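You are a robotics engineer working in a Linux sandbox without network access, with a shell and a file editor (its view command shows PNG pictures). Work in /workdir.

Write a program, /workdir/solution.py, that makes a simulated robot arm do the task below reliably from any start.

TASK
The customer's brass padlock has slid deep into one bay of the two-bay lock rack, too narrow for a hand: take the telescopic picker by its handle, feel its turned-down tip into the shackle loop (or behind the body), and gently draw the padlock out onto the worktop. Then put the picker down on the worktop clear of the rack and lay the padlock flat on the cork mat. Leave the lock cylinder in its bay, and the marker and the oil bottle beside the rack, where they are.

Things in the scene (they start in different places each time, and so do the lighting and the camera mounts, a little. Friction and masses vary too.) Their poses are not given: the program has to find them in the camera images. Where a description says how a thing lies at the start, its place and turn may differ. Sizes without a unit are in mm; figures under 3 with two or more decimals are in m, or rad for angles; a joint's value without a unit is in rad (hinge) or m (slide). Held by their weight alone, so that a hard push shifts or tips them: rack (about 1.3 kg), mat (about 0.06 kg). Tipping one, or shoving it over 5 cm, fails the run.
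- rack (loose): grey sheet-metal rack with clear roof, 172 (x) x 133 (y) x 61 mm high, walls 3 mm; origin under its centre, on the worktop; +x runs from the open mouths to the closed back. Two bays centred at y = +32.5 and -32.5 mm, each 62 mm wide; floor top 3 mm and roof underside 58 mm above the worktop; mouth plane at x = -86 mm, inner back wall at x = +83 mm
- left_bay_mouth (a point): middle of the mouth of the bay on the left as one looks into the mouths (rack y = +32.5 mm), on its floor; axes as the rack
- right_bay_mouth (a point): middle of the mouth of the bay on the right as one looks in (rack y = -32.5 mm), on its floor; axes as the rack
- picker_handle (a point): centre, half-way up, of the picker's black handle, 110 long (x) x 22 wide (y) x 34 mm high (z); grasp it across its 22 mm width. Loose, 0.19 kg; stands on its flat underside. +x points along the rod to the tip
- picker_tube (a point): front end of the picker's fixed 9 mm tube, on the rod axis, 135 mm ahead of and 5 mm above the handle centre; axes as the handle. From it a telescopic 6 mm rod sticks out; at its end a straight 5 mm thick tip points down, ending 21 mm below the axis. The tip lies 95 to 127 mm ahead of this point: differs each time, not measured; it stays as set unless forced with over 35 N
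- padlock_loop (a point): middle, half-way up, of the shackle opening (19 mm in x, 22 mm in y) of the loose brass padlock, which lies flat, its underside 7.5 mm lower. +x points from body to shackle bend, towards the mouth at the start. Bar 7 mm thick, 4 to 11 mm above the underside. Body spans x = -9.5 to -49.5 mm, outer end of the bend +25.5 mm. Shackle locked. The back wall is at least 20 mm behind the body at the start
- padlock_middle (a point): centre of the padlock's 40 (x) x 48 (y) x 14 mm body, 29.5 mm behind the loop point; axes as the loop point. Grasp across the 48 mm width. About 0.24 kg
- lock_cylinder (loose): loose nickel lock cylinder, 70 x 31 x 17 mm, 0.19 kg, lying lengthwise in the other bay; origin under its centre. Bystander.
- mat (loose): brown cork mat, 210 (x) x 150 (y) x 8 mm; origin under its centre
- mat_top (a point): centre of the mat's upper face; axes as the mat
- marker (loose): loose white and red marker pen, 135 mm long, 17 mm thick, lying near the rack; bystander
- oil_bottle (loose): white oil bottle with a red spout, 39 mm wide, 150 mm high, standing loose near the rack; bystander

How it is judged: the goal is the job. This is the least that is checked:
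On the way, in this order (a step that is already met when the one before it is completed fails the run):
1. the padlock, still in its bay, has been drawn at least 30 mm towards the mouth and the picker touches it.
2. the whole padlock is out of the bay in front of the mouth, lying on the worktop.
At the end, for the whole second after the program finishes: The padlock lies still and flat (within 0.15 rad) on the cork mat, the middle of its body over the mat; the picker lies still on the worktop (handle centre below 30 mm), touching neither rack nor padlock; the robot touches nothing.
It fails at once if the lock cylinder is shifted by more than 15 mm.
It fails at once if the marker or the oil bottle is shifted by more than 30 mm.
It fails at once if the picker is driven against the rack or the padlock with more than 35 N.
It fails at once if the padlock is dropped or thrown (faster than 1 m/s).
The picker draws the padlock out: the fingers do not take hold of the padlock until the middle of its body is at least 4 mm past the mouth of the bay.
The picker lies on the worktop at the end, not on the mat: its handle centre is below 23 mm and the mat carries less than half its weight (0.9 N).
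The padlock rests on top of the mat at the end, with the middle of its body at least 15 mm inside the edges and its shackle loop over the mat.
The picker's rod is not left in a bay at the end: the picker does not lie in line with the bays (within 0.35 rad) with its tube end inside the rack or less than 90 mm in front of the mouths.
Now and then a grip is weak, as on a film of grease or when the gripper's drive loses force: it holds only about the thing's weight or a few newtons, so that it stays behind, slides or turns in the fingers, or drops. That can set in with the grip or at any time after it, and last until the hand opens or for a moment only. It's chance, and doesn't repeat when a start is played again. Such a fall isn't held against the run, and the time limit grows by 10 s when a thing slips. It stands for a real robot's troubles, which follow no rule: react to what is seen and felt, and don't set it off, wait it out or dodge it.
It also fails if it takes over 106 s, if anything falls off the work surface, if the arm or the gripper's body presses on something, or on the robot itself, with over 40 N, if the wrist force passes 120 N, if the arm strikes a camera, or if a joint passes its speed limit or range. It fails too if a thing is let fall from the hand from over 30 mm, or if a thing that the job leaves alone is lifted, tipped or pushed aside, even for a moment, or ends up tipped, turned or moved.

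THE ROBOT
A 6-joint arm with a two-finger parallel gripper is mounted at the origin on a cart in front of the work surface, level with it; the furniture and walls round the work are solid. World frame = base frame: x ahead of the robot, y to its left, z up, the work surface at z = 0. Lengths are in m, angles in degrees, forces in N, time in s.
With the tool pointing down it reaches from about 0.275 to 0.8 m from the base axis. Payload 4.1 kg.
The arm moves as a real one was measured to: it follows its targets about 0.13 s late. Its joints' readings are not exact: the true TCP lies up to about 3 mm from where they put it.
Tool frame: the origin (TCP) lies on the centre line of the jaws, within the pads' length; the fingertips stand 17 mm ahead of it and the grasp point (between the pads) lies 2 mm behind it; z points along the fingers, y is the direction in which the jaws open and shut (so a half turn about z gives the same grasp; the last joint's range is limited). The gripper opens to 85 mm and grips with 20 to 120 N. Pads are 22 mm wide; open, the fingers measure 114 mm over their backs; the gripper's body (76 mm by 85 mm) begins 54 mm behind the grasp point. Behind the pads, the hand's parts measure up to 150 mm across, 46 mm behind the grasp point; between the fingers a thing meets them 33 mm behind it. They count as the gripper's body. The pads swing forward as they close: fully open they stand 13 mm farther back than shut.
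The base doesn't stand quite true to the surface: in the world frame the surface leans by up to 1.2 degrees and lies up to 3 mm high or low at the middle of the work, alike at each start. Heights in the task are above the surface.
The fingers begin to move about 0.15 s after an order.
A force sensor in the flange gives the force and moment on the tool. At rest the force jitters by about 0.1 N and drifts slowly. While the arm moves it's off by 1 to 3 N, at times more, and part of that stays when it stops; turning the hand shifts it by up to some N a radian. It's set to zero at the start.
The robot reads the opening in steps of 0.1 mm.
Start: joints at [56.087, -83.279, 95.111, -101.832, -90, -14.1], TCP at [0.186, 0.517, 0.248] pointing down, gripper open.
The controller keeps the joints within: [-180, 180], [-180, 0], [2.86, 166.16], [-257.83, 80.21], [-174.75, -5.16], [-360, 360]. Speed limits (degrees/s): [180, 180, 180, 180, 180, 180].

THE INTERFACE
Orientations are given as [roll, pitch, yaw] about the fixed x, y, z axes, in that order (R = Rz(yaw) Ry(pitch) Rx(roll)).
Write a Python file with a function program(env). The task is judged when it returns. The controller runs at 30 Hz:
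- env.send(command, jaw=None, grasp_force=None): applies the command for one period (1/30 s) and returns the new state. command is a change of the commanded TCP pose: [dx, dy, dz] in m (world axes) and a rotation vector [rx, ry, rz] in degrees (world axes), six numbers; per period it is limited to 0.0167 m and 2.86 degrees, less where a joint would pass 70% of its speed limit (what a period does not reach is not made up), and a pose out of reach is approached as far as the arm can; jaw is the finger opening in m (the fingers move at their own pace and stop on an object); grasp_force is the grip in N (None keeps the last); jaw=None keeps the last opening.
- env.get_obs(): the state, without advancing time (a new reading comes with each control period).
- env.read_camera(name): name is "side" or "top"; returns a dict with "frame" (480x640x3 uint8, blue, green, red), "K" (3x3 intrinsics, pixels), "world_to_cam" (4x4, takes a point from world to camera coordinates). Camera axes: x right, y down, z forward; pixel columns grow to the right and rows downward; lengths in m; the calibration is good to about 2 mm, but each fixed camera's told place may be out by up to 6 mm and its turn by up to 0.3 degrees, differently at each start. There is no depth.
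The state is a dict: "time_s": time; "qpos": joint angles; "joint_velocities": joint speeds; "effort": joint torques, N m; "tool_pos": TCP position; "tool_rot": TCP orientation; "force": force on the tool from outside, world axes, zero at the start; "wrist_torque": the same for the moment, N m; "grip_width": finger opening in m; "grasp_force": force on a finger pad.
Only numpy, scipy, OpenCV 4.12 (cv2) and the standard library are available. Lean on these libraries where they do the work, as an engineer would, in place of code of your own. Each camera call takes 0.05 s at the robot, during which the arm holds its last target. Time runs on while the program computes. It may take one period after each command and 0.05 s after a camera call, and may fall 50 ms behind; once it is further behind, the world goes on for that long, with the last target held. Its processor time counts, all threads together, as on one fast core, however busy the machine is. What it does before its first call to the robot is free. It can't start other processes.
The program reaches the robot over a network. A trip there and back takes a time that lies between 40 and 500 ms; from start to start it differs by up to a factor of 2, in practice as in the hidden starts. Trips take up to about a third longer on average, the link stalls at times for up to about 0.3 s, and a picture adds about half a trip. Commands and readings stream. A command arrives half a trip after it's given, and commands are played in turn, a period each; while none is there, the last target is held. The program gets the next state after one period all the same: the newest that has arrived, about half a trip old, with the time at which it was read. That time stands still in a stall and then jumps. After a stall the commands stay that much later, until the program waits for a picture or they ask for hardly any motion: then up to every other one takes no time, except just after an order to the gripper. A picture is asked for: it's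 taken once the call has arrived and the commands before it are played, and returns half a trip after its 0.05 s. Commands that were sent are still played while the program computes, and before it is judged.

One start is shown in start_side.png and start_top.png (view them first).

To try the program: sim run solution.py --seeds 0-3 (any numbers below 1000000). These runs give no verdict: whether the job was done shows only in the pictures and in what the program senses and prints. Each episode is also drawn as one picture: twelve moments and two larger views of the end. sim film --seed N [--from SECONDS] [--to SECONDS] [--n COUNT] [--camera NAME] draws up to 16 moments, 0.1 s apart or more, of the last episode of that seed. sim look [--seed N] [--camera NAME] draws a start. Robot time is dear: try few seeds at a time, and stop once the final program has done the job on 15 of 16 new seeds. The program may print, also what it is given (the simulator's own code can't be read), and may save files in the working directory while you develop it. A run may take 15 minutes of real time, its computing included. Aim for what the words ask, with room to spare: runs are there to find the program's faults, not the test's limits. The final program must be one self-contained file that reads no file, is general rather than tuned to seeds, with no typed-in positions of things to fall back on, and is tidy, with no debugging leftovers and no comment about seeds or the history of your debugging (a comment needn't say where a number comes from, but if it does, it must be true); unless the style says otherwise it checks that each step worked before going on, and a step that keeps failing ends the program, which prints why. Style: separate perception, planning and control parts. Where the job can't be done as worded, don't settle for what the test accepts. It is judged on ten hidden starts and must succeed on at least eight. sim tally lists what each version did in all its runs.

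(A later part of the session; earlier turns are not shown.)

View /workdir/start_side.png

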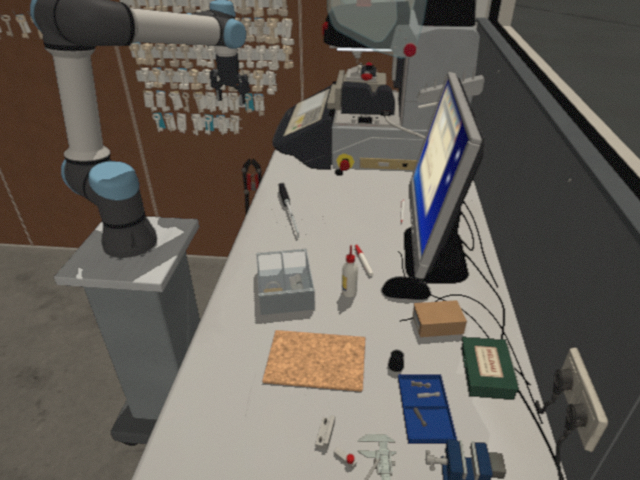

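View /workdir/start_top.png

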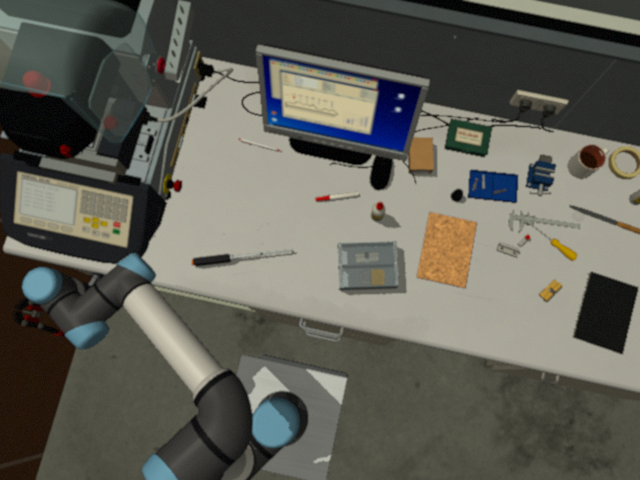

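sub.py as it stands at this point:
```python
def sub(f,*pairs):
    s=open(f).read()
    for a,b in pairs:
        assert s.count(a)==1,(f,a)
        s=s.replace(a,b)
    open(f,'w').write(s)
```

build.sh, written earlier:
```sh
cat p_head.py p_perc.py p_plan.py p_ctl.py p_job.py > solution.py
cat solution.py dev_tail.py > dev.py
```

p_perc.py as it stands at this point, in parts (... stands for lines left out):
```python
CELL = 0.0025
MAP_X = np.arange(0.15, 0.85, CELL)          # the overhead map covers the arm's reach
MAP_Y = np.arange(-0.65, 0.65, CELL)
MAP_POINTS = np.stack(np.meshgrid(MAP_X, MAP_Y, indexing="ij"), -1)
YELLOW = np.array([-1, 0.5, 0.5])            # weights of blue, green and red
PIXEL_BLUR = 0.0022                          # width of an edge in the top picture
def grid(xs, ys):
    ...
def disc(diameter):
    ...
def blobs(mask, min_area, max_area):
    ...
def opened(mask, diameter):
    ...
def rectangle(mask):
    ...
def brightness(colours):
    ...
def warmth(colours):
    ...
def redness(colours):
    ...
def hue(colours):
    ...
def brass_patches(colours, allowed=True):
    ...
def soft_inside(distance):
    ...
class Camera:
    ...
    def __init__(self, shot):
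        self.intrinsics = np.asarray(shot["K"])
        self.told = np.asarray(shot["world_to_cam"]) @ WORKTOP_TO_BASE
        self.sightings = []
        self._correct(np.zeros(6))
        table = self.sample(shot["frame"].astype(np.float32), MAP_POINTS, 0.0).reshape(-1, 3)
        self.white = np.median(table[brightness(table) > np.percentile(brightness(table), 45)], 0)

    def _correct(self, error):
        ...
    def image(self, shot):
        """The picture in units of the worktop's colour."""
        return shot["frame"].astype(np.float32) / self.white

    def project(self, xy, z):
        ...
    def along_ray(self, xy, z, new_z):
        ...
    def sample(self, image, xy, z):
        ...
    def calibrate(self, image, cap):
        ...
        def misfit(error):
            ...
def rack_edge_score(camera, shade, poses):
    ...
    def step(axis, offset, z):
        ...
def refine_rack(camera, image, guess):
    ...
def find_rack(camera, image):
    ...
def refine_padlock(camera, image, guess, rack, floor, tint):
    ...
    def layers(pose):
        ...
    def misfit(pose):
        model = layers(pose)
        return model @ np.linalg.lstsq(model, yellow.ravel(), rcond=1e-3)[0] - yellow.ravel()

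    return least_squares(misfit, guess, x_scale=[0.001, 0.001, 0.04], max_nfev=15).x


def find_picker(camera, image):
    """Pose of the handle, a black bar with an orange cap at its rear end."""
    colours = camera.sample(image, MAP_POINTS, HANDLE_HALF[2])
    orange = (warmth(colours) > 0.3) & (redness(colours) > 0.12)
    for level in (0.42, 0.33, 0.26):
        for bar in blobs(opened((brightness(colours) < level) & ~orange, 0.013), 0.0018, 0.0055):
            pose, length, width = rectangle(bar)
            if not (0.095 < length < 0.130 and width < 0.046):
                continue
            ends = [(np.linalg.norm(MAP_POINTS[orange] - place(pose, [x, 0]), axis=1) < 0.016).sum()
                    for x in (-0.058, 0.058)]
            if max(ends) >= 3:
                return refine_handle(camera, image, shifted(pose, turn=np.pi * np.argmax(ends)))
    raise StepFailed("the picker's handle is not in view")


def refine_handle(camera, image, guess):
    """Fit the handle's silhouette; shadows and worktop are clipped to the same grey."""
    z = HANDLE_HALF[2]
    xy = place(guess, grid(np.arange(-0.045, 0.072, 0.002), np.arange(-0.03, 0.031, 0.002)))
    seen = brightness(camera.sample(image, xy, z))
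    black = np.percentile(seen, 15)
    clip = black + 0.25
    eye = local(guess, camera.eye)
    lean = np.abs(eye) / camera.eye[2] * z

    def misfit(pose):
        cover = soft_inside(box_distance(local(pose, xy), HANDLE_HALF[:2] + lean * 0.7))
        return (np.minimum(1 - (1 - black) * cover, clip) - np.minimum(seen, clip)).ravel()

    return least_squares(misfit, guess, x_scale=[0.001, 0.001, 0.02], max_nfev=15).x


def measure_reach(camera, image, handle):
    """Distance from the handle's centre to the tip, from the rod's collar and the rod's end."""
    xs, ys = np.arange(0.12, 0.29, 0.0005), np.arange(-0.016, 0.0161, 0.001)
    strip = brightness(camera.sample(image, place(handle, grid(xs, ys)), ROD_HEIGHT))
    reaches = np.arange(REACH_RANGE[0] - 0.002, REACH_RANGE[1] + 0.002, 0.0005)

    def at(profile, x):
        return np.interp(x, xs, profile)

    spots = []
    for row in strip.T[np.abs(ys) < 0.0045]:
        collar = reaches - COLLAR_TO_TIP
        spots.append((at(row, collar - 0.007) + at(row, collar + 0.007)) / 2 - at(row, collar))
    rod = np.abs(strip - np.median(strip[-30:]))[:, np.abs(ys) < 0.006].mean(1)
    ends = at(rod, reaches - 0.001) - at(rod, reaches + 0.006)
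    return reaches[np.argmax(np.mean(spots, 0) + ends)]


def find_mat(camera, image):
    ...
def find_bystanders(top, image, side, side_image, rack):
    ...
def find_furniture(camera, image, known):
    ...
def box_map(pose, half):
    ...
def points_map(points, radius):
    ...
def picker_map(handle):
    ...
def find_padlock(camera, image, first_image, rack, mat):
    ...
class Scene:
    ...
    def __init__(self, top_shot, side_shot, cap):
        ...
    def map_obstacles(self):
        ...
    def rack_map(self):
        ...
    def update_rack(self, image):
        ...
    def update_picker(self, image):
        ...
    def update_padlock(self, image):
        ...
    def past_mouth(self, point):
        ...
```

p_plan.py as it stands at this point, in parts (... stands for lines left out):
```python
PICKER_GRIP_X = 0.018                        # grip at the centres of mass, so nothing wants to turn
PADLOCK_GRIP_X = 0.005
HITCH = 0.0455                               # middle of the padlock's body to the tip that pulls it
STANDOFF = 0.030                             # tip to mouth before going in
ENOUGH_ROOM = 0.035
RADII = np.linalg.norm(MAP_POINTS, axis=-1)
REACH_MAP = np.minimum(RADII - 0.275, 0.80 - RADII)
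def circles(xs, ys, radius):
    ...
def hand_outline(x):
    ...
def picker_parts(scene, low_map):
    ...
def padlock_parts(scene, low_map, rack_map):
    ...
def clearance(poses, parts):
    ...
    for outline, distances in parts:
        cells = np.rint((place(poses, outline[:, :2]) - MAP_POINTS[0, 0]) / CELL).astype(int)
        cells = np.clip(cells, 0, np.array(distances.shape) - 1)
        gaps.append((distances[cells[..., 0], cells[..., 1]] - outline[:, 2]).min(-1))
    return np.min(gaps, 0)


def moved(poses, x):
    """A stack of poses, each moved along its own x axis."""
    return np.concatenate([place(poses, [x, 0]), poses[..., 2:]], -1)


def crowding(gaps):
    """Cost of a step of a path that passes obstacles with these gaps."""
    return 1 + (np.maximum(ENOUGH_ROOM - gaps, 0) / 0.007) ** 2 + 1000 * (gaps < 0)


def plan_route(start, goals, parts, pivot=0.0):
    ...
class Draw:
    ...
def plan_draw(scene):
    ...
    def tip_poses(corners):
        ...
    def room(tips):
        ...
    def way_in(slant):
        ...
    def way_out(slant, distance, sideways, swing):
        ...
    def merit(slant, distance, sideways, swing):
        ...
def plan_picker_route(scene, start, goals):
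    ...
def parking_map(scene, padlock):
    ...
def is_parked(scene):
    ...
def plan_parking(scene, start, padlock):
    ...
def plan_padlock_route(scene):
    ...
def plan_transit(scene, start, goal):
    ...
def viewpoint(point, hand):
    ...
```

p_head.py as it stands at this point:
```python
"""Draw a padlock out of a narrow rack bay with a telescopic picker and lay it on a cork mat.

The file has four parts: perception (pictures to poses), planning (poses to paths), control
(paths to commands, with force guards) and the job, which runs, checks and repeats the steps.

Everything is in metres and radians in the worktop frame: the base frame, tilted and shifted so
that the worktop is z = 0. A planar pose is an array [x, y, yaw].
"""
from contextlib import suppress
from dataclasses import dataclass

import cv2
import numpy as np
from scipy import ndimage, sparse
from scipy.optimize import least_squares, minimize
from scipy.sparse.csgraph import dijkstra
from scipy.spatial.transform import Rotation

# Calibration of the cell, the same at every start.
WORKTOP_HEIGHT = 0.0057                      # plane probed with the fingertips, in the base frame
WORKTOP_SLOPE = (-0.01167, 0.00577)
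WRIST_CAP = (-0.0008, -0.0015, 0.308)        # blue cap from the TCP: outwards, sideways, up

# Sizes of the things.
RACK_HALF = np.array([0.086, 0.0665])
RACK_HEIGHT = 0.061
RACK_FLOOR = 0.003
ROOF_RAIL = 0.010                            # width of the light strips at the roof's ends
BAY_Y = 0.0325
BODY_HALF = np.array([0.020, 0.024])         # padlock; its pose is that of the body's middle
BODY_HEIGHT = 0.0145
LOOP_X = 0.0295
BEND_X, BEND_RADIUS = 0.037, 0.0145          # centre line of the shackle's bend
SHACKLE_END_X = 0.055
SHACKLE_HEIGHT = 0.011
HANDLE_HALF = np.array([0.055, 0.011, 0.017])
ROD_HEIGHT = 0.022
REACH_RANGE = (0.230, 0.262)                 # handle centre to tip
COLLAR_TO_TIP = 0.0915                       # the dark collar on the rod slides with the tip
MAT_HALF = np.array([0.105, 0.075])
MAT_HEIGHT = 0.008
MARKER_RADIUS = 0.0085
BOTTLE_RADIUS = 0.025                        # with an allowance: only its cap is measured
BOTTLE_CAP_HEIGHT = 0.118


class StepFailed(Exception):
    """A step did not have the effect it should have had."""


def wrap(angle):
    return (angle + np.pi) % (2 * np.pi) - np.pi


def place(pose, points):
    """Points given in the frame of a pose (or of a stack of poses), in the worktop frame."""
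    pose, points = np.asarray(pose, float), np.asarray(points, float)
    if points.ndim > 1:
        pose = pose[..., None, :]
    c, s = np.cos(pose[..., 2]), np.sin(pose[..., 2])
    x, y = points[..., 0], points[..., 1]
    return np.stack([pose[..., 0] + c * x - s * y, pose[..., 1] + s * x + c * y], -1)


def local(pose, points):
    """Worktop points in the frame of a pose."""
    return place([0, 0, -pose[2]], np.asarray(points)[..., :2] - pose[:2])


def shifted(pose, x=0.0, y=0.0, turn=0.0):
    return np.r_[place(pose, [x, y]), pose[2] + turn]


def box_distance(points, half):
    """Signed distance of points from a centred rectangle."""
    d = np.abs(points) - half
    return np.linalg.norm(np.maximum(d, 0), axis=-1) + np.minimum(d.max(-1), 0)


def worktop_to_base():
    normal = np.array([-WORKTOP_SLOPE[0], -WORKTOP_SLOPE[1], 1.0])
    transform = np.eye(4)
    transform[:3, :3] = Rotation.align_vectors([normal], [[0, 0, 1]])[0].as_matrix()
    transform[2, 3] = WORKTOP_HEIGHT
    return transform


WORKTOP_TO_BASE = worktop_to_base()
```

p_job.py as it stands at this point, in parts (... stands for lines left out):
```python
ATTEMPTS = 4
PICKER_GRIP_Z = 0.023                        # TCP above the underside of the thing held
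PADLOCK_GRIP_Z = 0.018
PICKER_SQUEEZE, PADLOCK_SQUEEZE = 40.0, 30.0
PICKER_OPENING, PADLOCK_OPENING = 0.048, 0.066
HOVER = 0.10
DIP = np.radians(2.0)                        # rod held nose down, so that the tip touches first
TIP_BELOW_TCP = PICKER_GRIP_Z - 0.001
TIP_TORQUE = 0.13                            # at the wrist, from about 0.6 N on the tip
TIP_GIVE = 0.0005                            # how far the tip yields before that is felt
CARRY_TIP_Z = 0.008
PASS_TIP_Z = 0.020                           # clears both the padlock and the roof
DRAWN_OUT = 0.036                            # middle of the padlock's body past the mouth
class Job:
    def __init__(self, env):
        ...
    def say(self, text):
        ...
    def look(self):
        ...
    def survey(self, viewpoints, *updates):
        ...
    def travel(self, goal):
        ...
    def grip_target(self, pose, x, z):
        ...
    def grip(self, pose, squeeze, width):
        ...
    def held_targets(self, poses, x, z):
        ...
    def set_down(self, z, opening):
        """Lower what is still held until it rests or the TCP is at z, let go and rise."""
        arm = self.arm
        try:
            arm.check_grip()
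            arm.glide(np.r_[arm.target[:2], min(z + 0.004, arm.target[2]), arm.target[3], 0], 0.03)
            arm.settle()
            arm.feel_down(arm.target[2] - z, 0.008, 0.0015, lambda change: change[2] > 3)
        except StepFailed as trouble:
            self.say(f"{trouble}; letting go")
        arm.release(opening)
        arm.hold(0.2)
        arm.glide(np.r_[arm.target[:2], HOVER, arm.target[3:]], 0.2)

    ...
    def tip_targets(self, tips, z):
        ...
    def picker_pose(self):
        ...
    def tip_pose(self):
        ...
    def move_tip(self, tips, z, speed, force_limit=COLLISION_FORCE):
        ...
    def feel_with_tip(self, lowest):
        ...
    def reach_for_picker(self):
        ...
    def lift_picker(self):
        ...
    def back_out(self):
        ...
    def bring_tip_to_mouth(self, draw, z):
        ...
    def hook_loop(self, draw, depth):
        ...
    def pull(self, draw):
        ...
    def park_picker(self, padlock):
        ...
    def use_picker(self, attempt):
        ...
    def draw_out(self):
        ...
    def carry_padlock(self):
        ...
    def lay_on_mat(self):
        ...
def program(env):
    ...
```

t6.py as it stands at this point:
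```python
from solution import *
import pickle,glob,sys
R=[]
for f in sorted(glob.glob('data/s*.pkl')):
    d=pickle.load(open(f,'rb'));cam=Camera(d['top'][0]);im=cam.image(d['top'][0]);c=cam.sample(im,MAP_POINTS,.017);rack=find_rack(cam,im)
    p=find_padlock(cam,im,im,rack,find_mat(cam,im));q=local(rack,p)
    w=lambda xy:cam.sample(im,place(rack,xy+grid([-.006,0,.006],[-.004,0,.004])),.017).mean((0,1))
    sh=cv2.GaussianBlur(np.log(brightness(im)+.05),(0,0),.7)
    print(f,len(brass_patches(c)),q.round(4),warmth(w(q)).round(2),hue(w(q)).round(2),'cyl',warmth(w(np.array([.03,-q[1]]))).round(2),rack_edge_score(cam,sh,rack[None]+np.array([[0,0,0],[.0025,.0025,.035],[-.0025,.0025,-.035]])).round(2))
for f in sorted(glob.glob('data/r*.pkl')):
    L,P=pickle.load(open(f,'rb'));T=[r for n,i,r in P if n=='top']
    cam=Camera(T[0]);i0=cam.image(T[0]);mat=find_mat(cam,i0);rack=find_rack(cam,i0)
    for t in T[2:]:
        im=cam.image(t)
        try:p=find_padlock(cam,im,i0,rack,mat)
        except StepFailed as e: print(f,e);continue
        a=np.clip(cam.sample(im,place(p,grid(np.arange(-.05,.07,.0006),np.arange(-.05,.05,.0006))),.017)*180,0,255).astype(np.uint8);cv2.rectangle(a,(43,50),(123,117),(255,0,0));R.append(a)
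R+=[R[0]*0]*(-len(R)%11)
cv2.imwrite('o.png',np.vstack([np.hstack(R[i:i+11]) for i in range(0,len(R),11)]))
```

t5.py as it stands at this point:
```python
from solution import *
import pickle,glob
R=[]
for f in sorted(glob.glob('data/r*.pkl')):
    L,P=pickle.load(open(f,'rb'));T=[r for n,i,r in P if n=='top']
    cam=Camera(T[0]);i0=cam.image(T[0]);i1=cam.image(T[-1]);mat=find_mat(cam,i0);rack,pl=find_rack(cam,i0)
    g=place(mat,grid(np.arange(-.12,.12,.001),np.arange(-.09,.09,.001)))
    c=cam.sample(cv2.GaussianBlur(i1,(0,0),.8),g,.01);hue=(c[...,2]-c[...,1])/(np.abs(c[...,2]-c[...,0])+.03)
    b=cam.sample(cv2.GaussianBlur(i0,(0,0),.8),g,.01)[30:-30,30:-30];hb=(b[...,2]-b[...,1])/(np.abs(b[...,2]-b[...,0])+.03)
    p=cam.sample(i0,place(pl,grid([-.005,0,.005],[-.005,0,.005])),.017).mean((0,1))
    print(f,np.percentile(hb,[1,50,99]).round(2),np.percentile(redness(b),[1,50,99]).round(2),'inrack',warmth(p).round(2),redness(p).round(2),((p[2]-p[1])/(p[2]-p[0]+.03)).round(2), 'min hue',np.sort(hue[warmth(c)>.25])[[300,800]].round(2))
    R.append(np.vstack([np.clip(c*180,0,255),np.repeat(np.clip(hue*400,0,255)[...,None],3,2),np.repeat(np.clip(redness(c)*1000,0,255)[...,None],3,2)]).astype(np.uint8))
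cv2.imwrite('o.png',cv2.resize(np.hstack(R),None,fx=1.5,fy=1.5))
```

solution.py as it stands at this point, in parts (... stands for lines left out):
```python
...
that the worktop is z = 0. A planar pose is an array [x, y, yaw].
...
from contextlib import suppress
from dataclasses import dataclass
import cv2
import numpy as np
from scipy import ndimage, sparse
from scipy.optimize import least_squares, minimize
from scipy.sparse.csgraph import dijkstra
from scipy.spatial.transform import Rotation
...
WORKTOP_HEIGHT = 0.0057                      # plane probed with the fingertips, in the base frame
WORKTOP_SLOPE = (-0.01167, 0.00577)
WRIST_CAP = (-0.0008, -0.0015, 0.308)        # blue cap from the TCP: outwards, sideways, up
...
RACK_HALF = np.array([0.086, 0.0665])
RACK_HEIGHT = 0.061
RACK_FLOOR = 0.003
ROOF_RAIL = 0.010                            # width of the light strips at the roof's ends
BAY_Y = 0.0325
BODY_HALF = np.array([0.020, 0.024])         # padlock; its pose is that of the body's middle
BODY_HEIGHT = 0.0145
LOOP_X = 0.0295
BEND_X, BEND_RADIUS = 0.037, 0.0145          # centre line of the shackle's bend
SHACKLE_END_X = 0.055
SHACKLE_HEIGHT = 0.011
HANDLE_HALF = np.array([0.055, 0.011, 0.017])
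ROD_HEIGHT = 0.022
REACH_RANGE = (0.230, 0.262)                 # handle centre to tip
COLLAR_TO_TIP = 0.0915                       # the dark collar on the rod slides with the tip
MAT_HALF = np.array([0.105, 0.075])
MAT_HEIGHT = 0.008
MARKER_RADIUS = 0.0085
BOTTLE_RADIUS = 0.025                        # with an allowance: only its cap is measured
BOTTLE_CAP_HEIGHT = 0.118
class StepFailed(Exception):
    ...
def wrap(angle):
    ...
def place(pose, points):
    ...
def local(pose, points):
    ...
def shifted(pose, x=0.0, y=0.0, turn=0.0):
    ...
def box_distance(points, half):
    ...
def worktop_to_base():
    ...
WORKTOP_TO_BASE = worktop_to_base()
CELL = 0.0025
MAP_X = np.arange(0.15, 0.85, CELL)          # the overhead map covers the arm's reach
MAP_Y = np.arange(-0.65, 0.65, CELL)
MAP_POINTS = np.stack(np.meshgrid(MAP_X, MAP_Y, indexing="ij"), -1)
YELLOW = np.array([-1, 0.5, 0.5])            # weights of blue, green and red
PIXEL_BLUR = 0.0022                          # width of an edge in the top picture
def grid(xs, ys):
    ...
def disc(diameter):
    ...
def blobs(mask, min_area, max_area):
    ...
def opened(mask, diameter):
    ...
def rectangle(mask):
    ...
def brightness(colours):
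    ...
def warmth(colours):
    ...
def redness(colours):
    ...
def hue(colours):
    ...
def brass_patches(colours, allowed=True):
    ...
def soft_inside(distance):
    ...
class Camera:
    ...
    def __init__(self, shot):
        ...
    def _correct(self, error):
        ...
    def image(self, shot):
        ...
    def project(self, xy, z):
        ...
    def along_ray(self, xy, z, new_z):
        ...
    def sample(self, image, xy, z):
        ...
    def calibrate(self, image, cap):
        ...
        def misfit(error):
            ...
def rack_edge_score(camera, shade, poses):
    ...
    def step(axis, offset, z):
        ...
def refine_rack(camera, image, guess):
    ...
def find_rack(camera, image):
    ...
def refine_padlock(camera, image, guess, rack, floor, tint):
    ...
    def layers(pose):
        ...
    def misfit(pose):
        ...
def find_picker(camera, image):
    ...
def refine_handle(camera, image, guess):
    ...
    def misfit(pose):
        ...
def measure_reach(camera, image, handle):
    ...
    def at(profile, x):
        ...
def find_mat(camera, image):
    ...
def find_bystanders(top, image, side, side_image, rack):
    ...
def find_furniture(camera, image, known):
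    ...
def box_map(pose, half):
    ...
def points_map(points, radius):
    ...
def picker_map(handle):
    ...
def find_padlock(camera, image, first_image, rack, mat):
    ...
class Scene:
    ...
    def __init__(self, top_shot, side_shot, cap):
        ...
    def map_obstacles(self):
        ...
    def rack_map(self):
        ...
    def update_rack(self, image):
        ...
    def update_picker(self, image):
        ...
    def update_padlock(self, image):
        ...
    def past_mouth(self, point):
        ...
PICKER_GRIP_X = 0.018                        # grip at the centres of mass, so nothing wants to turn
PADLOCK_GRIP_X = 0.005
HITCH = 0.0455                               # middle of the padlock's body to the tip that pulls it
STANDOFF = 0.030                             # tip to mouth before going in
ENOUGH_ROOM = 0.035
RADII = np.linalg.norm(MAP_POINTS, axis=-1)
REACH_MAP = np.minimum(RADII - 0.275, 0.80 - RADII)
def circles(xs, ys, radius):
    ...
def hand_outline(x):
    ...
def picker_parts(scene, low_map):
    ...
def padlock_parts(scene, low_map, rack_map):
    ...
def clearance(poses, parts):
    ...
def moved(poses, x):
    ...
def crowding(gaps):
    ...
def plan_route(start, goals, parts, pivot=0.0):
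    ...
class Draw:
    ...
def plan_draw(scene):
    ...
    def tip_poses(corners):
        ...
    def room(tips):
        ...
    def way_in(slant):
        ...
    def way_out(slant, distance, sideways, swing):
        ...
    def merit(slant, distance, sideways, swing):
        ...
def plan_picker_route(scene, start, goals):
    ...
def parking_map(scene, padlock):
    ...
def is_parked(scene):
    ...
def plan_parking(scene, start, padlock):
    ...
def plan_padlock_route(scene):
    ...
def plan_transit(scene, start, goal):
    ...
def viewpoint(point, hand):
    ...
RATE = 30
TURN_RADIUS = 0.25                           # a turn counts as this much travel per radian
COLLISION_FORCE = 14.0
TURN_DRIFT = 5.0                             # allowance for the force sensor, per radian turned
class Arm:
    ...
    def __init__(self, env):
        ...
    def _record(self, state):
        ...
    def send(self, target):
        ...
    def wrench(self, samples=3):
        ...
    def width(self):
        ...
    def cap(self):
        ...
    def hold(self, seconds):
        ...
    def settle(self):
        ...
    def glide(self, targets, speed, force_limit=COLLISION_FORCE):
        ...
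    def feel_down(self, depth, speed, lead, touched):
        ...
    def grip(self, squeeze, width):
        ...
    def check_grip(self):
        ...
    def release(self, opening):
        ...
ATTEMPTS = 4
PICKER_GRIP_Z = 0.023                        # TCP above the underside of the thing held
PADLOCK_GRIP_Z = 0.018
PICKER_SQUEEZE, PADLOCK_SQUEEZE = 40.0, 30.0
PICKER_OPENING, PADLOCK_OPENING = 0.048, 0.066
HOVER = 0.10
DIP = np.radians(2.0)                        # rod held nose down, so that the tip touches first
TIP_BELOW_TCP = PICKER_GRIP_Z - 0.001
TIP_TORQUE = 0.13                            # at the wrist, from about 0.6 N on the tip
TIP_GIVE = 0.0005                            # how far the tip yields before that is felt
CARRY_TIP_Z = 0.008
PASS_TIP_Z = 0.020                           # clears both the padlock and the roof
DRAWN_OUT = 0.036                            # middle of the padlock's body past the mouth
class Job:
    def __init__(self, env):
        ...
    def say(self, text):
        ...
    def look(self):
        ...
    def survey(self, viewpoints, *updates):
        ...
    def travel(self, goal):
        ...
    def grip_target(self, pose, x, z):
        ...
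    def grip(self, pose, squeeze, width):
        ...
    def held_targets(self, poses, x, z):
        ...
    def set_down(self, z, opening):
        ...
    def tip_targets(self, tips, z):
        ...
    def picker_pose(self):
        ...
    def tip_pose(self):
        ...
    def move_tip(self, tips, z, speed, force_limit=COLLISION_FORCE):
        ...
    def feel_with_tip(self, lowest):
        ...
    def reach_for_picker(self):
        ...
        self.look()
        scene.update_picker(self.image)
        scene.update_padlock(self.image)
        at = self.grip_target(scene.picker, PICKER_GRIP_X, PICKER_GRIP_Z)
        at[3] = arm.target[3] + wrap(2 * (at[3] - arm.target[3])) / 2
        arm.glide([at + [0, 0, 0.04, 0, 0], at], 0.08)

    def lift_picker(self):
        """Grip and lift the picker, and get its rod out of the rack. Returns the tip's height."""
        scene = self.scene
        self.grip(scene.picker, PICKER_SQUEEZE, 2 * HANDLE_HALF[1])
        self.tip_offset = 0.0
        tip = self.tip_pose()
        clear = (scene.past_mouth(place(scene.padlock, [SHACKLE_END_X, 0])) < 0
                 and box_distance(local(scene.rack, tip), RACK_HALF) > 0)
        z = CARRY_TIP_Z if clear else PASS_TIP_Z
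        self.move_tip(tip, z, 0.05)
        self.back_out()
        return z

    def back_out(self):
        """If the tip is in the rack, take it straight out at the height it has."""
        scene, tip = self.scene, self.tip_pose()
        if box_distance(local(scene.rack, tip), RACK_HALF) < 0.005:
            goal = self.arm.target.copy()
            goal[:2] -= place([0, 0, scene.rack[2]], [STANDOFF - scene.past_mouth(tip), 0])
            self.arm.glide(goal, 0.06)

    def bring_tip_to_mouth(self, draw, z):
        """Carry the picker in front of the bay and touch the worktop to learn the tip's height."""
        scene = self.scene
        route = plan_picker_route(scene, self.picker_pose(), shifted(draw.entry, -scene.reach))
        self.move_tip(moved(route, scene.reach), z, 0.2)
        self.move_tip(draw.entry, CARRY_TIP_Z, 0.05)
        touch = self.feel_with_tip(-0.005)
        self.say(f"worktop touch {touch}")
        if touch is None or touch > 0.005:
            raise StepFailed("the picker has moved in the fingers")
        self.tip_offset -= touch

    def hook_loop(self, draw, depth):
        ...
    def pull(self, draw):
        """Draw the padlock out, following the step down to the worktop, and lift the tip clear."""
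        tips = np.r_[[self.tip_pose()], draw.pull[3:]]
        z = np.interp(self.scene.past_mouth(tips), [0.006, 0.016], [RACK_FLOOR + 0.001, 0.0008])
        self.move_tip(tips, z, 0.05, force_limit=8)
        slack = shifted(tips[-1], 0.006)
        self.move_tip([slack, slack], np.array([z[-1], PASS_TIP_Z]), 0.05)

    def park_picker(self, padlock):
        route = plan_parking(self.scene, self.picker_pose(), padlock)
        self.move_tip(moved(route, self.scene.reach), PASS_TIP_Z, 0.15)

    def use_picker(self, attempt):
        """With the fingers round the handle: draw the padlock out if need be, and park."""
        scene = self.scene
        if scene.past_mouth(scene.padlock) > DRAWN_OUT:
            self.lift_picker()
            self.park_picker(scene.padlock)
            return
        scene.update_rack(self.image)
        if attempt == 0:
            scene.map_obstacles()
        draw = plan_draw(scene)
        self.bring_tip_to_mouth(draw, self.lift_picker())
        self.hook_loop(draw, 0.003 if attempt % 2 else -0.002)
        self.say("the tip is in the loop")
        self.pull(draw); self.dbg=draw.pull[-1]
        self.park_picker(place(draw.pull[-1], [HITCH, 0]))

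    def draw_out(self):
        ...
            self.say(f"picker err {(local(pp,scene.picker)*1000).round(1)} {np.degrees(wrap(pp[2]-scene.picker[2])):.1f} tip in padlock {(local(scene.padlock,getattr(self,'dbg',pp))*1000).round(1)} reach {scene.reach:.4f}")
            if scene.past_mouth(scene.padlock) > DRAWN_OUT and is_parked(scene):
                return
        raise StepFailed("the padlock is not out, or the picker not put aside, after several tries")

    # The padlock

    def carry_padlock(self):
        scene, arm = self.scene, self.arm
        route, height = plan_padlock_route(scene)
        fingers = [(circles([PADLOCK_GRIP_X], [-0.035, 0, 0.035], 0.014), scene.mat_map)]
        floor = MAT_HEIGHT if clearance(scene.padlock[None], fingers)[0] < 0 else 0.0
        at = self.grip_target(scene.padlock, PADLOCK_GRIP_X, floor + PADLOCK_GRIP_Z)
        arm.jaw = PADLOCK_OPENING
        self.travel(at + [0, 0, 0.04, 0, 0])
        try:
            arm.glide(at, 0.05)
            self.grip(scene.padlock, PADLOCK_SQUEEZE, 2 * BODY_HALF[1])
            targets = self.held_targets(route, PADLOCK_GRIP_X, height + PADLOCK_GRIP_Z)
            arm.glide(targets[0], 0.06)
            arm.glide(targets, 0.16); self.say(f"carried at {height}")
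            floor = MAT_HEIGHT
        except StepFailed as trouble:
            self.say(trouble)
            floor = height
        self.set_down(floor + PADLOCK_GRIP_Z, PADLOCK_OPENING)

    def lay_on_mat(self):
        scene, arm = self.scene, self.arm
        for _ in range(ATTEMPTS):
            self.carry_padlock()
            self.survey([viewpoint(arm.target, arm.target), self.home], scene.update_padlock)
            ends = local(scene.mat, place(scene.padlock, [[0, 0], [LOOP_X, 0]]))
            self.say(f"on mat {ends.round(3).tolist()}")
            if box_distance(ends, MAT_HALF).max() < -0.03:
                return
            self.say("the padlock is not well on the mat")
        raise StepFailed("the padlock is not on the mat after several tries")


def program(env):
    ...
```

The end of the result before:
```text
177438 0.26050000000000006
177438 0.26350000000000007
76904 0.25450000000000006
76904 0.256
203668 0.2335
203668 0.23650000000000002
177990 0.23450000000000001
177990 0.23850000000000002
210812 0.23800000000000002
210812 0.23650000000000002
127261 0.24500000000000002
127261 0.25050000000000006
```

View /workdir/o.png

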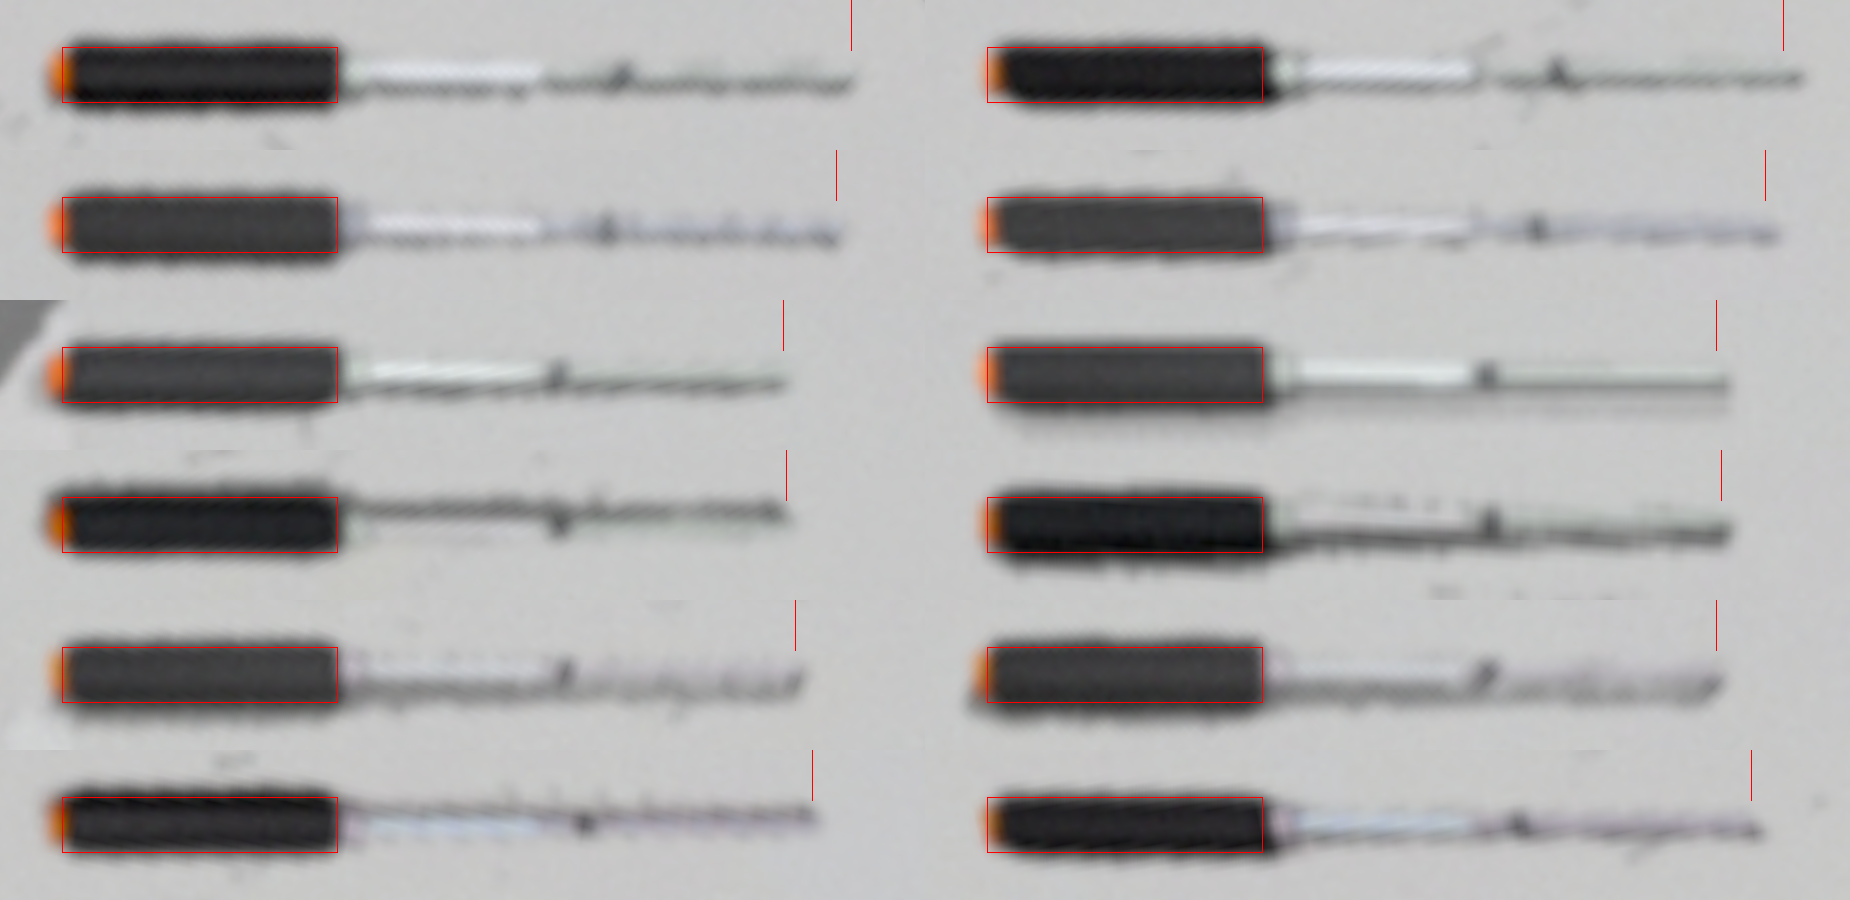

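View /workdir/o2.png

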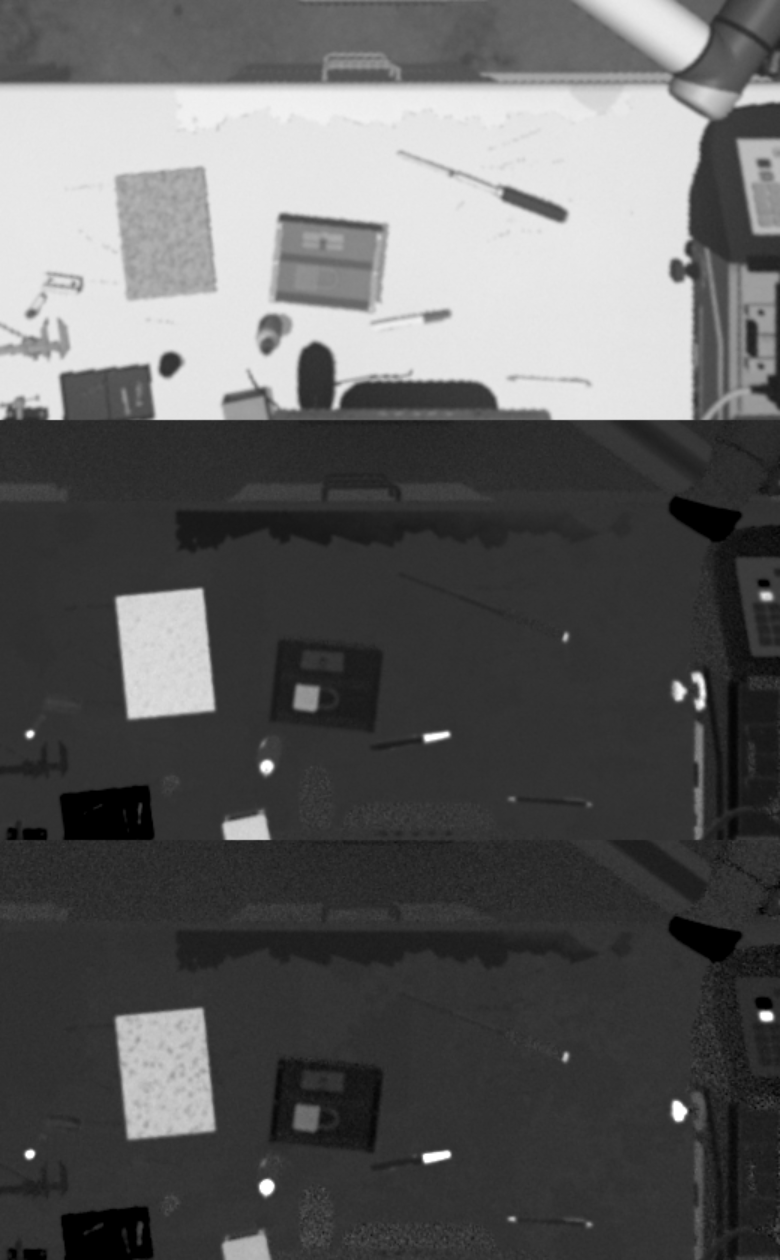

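```bash
cd /workdir; python3 - <<'E'
from sub import sub
s=open('p_perc.py').read()
a=s.index('def find_picker(');b=s.index('def measure_reach')
s=s[:a]+'''def find_picker(camera, image):
    """Pose of the handle: a black bar on the light worktop, running from a small orange cap."""
    colours = camera.sample(image, MAP_POINTS, ROD_HEIGHT)
    turns = np.radians(np.arange(0, 360, 2))
    poses = [moved(np.c_[np.tile(MAP_POINTS[cap].mean(0), (len(turns), 1)), turns], 0.057)
             for cap in blobs(warmth(colours) > 0.17, 0.00002, 0.0005)]
    poses = np.concatenate(poses + [np.zeros((1, 3))])
    light = brightness(image)

    def mean_light(xs, ys):
        points = place(poses, grid(xs, ys).reshape(-1, 2))
        return camera.sample(light, points, HANDLE_HALF[2]).mean(1)

    run = np.linspace(-0.046, 0.046, 9)
    bar = mean_light(run, [-0.007, 0, 0.007])
    around = np.min([mean_light(run, [-0.024, 0.024]), mean_light([0.075, 0.1], [0]) + 0.1], 0)
    best = np.argmax(around - 2 * bar)
    if bar[best] > 0.35 or around[best] < bar[best] + 0.25:
        raise StepFailed("the picker's handle is not in view")
    return refine_handle(camera, image, poses[best])


def refine_handle(camera, image, guess):
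    """Fit the handle's sides and upper front edge; shadows and worktop are clipped to one grey."""
    z = HANDLE_HALF[2]
    xy = place(guess, grid(np.arange(-0.044, 0.072, 0.002), np.arange(-0.03, 0.031, 0.002)))
    seen = brightness(camera.sample(image, xy, z))
    black = np.percentile(seen, 15)
    clip = black + 0.25
    lean = -0.7 * z * local(guess, camera.eye) / camera.eye[2]
    half = HANDLE_HALF[:2] + [lean[0], abs(lean[1])]

    def misfit(pose):
        cover = soft_inside(box_distance(local(pose, xy), half))
        return (np.minimum(1 - (1 - black) * cover, clip) - np.minimum(seen, clip)).ravel()

    return least_squares(misfit, guess, x_scale=[0.001, 0.001, 0.02], max_nfev=15).x


'''+s[b:]
open('p_perc.py','w').write(s)
sub('p_perc.py',
('''        self.white = np.median(table[brightness(table) > np.percentile(brightness(table), 45)], 0)
''','''        self.white = np.median(table[brightness(table) > np.percentile(brightness(table), 45)], 0)
        self.black = self.white * np.percentile(brightness(table / self.white), 1)
'''),
('''"""The picture in units of the worktop's colour."""
        return shot["frame"].astype(np.float32) / self.white''','''"""The picture scaled so that the darkest things are near 0 and the worktop is 1."""
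        scaled = (shot["frame"] - self.black) / (self.white - self.black)
        return np.maximum(scaled, 0).astype(np.float32)'''),
("self.black = self.white * np.percentile(brightness(table / self.white), 1)","self.black = self.white * (np.percentile(brightness(table / self.white), 1) - 0.05)"))
mv='''def moved(poses, x):
    """A stack of poses, each moved along its own x axis."""
    return np.concatenate([place(poses, [x, 0]), poses[..., 2:]], -1)


'''
sub('p_plan.py',(mv,''))
sub('p_head.py',('def box_distance',mv+'def box_distance'))
sub('p_job.py',
('''            arm.glide(np.r_[arm.target[:2], min(z + 0.004, arm.target[2]), arm.target[3], 0], 0.03)
            arm.settle()
            arm.feel_down(arm.target[2] - z, 0.008, 0.0015, lambda change: change[2] > 3)
''','''            arm.glide(np.r_[arm.target[:4], 0], 0.05)
            arm.settle()
            arm.feel_down(arm.target[2] - z, 0.012, 0.002, lambda change: change[2] > 4)
'''))
E
sh build.sh; cat > t8.py <<'E'
from solution import *
import pickle,glob,sys
import solution as S
for f in sorted(glob.glob('data/s*.pkl'))+sorted(glob.glob('data/r*.pkl'))[:]:
    d=pickle.load(open(f,'rb'))
    if 'data/s' in f: T=d['top'][:1];sd=d['side'][0]
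    else: T=[r for n,i,r in d[1] if n=='top'];sd=d[1][1][2];T=[T[0],T[2],T[-1]]
    sc=Scene(T[0],sd,np.array([.186,.517,.5497]));cam=sc.camera;out=[]
    for t in T:
        im=cam.image(t)
        try:
            pk=find_picker(cam,im);p=find_padlock(cam,im,sc.first_image,sc.rack,sc.mat)
            out.append((round(measure_reach(cam,im,pk)*1000,1),round(float(brightness(cam.sample(im,pk[None,None,:2],.02))[0,0]),2),round(float(warmth(cam.sample(im,place(pk,grid(np.arange(-.065,-.05,.001),[0])),.022)).max()),2),round(float(warmth(cam.sample(im,p[None,None,:2],.015))[0,0]),2)))
        except StepFailed as e: out.append(str(e))
    bo,ma=find_bystanders(cam,sc.first_image,*sc.side,sc.rack)
    print(f,(cam.black/cam.white)[0].round(2),len(sc.camera.sightings),len(bo),len(ma),[tuple(map(float,o)) if type(o)!=str else o for o in out])
E
python3 t8.py
```

```text
data/s0.pkl -0.02 1 1 14 [(247.5, 0.23, 0.89, 0.17)]
data/s1.pkl -0.02 1 1 14 [(242.5, 0.18, 0.86, 0.17)]
data/s10.pkl 0.1 1 1 14 [(253.5, 0.24, 0.68, 0.21)]
data/s11.pkl -0.02 1 1 14 [(247.0, 0.16, 0.76, 0.2)]
data/s2.pkl -0.02 1 1 14 [(252.5, 0.23, 0.82, 0.18)]
data/s3.pkl -0.02 1 1 14 [(249.0, 0.34, 0.58, 0.14)]
data/s4.pkl -0.03 1 1 14 [(258.5, 0.22, 0.66, 0.2)]
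data/s5.pkl -0.03 1 1 14 [(245.0, 0.29, 0.79, 0.19)]
data/s6.pkl 0.12 1 1 14 [(236.0, 0.23, 0.6, 0.25)]
data/s7.pkl -0.03 1 1 14 [(255.0, 0.24, 0.86, 0.16)]
data/s8.pkl -0.03 1 1 14 [(250.0, 0.28, 0.78, 0.16)]
data/s9.pkl -0.03 1 1 14 [(251.0, 0.22, 0.6, 0.2)]
data/r127261.pkl -0.03 1 1 14 [(245.0, 0.29, 0.79, 0.19), (245.5, 0.23, 0.44, 0.41), (245.0, 0.24, 0.5, 0.41)]
data/r136757.pkl 0.16 1 1 14 [(250.0, 0.23, 0.79, 0.19), (248.5, 0.2, 0.6, 0.52), (248.5, 0.21, 0.62, 0.56)]
data/r148267.pkl -0.02 1 1 14 [(252.5, 0.21, 0.87, 0.17), (250.0, 0.24, 0.78, 0.46), (250.0, 0.25, 0.7, 0.45)]
data/r160382.pkl -0.02 1 1 14 [(247.5, 0.23, 0.89, 0.17), "the picker's handle is not in view", (247.0, 0.25, 0.73, 0.44)]
data/r177438.pkl -0.03 1 1 14 [(260.5, 0.27, 0.81, 0.23), (259.5, 0.19, 0.49, 0.45), (259.5, 0.19, 0.5, 0.44)]
data/r177990.pkl -0.03 1 1 14 [(235.0, 0.23, 0.83, 0.17), (234.5, 0.21, 0.6, 0.44), (234.5, 0.21, 0.61, 0.42)]
data/r194105.pkl 0.17 1 1 14 [(236.5, 0.26, 0.44, 0.26), (236.0, 0.27, 0.42, 0.26), (236.5, 0.28, 0.42, 0.27)]
data/r203668.pkl 0.16 1 1 14 [(233.0, 0.22, 0.87, 0.19), (233.0, 0.21, 0.66, 0.5), (233.0, 0.23, 0.67, 0.53)]
data/r209635.pkl -0.03 1 1 14 [(251.0, 0.22, 0.6, 0.2), (251.0, 0.22, 0.57, 0.4), (251.0, 0.22, 0.55, 0.41)]
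data/r210812.pkl 0.12 1 1 14 [(236.0, 0.23, 0.6, 0.25), (236.0, 0.22, 0.67, 0.4), (236.0, 0.24, 0.64, 0.42)]
data/r76904.pkl 0.1 1 1 14 [(253.5, 0.24, 0.68, 0.21), (252.5, 0.25, 0.53, 0.48), (252.0, 0.27, 0.54, 0.51)]
```

```bash
cd /workdir; sed -i 's/if bar\[best\] > 0.35/if bar[best] > 0.45/' p_perc.py; sh build.sh; cat > fault_tail.py <<'E'

F={'jaw':None,'n':0,'phase':None,'done':set()}
_send=Arm.send
def fsend(self,t):
    j=F.get('job')
    if j:
        for name,(phase,cond,jaw,n) in FAULTS.items():
            if name not in F['done'] and F['phase']==phase and cond(j):
                F['done'].add(name);F['jaw']=jaw;F['n']=n;print('   >>> fault',name,self.state['time_s'])
    if self.jaw and self.jaw>0: F['jaw']=None
    keep=self.jaw
    if F['jaw'] and F['n']>0: self.jaw=F['jaw'];F['n']-=1
    _send(self,t);self.jaw=keep
Arm.send=fsend
def tag(n):
    f=getattr(Job,n)
    def g(self,*a):
        F['job']=self;F['phase']=n
        try: return f(self,*a)
        finally: F['phase']=None
    setattr(Job,n,g)
for n in('lift_picker','bring_tip_to_mouth','hook_loop','pull','park_picker','carry_padlock'): tag(n)
pm=lambda j:j.scene.past_mouth(j.tip_pose())
E
mk(){ cat solution.py fault_tail.py > $1; echo "FAULTS=$2" >> $1; cat dev_tail.py >> $1; }
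mk f1.py "{'A':('lift_picker',lambda j:True,.023,9999),'C':('carry_padlock',lambda j:j.arm.held_width and local(j.scene.rack,j.arm.target)[0]>-.02,.054,10)}"
mk f2.py "{'B':('pull',lambda j:pm(j)>.035,.023,9999),'C':('carry_padlock',lambda j:j.arm.held_width and box_distance(local(j.scene.mat,j.arm.target),MAT_HALF)<.015,.054,10)}"
mk f3.py "{'D':('hook_loop',lambda j:pm(j)<-.01,.026,8)}"
sim run f1.py --seeds 15 & sim run f2.py --seeds 2 & sim run f3.py --seeds 18; wait
```

```text
seed 15: ran (56.05 s, 1.04 s of it while the program computed)
  peaks (forces smoothed over 0.04 s; joint_speed as a share of its limit): {'wrist_N': 5.88, 'joint_speed': 0.34}
  printed:
       >>> fault A 4.9417
     10.8 s  worktop touch None
     10.8 s  the picker has moved in the fingers; putting the picker down
     15.8 s  the padlock is -115 mm past the mouth
     15.8 s  picker err [-5.8  1.1] 3.0 tip in padlock [373.5  57.4] reach 0.2360
     23.6 s  worktop touch -0.0007025598270411393
     29.5 s  bay touch 0.0027602488641065323
     29.5 s  the tip is in the loop
     43.9 s  the padlock is 54 mm past the mouth
     43.9 s  picker err [-0.2  0.5] 0.0 tip in padlock [45.8 -1.7] reach 0.2360
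       >>> fault C 51.2333
     51.6 s  the grip is lost: the fingers are 54 mm apart
     51.6 s  the grip is lost: the fingers are 54 mm apart; letting go
     54.3 s  on mat [[0.086, 0.257], [0.077, 0.285]]
     54.3 s  the padlock is not well on the mat
    Stopped: there is no room for the fingers beside the padlock.
    data/r194105.pkl
seed 15 drawn, picture: /workdir/pics/film_31_15.png
1 run
seed 18: ran (64.88 s, 0.88 s of it while the program computed)
  peaks (forces smoothed over 0.04 s; joint_speed as a share of its limit): {'wrist_N': 6.48, 'joint_speed': 0.49}
  printed:
     11.5 s  worktop touch -0.0002535225428632261
       >>> fault D 12.8417
     13.2 s  the grip is lost: the fingers are 26 mm apart; putting the picker down
     13.3 s  the grip is lost: the fingers are 26 mm apart; letting go
     18.3 s  the padlock is -124 mm past the mouth
     18.3 s  picker err [-9.5  0.6] -0.3 tip in padlock [340.7  -4.2] reach 0.2515
     27.7 s  worktop touch -0.0026364042298650564
     33.5 s  bay touch 0.0031526280853514904
     33.5 s  the tip is in the loop
     48.0 s  the padlock is 88 mm past the mouth
     48.0 s  picker err [0.5 1.8] 0.6 tip in padlock [45.6 -0.5] reach 0.2515
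     57.9 s  carried at 0.02
     63.2 s  on mat [[0.008, -0.007], [-0.015, 0.011]]
     63.2 s  done: the padlock lies on the mat and the picker on the worktop
    data/r189144.pkl
seed 18 drawn, picture: /workdir/pics/film_30_18.png
1 run
seed 2: ran (84.86 s, 1.04 s of it while the program computed)
  peaks (forces smoothed over 0.04 s; joint_speed as a share of its limit): {'wrist_N': 9.64, 'joint_speed': 0.49}
  printed:
     12.2 s  worktop touch -5.9364303790690204e-05
     17.9 s  bay touch 0.002620823957750609
     17.9 s  the tip is in the loop
       >>> fault B 20.275
     34.1 s  the padlock is -10 mm past the mouth
     34.1 s  picker err [109.   26.5] -11.8 tip in padlock [120.9  -0.5] reach 0.2525
     42.5 s  worktop touch -0.0008929414403595144
     47.5 s  bay touch -0.00021319026732718712
     47.5 s  the tip is in the loop
     59.7 s  the padlock is 66 mm past the mouth
     59.7 s  picker err [0.6 2.7] 0.0 tip in padlock [44.6  0.4] reach 0.2525
       >>> fault C 68.625
     69.0 s  the grip is lost: the fingers are 53 mm apart
     69.0 s  the grip is lost: the fingers are 53 mm apart; letting go
     72.0 s  on mat [[-0.084, 0.084], [-0.112, 0.094]]
     72.0 s  the padlock is not well on the mat
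     78.5 s  carried at 0.02
     83.1 s  on mat [[0.008, -0.009], [-0.019, 0.003]]
     83.1 s  done: the padlock lies on the mat and the picker on the worktop
    data/r138725.pkl
seed 2 drawn, picture: /workdir/pics/film_29_2.png
1 run
```

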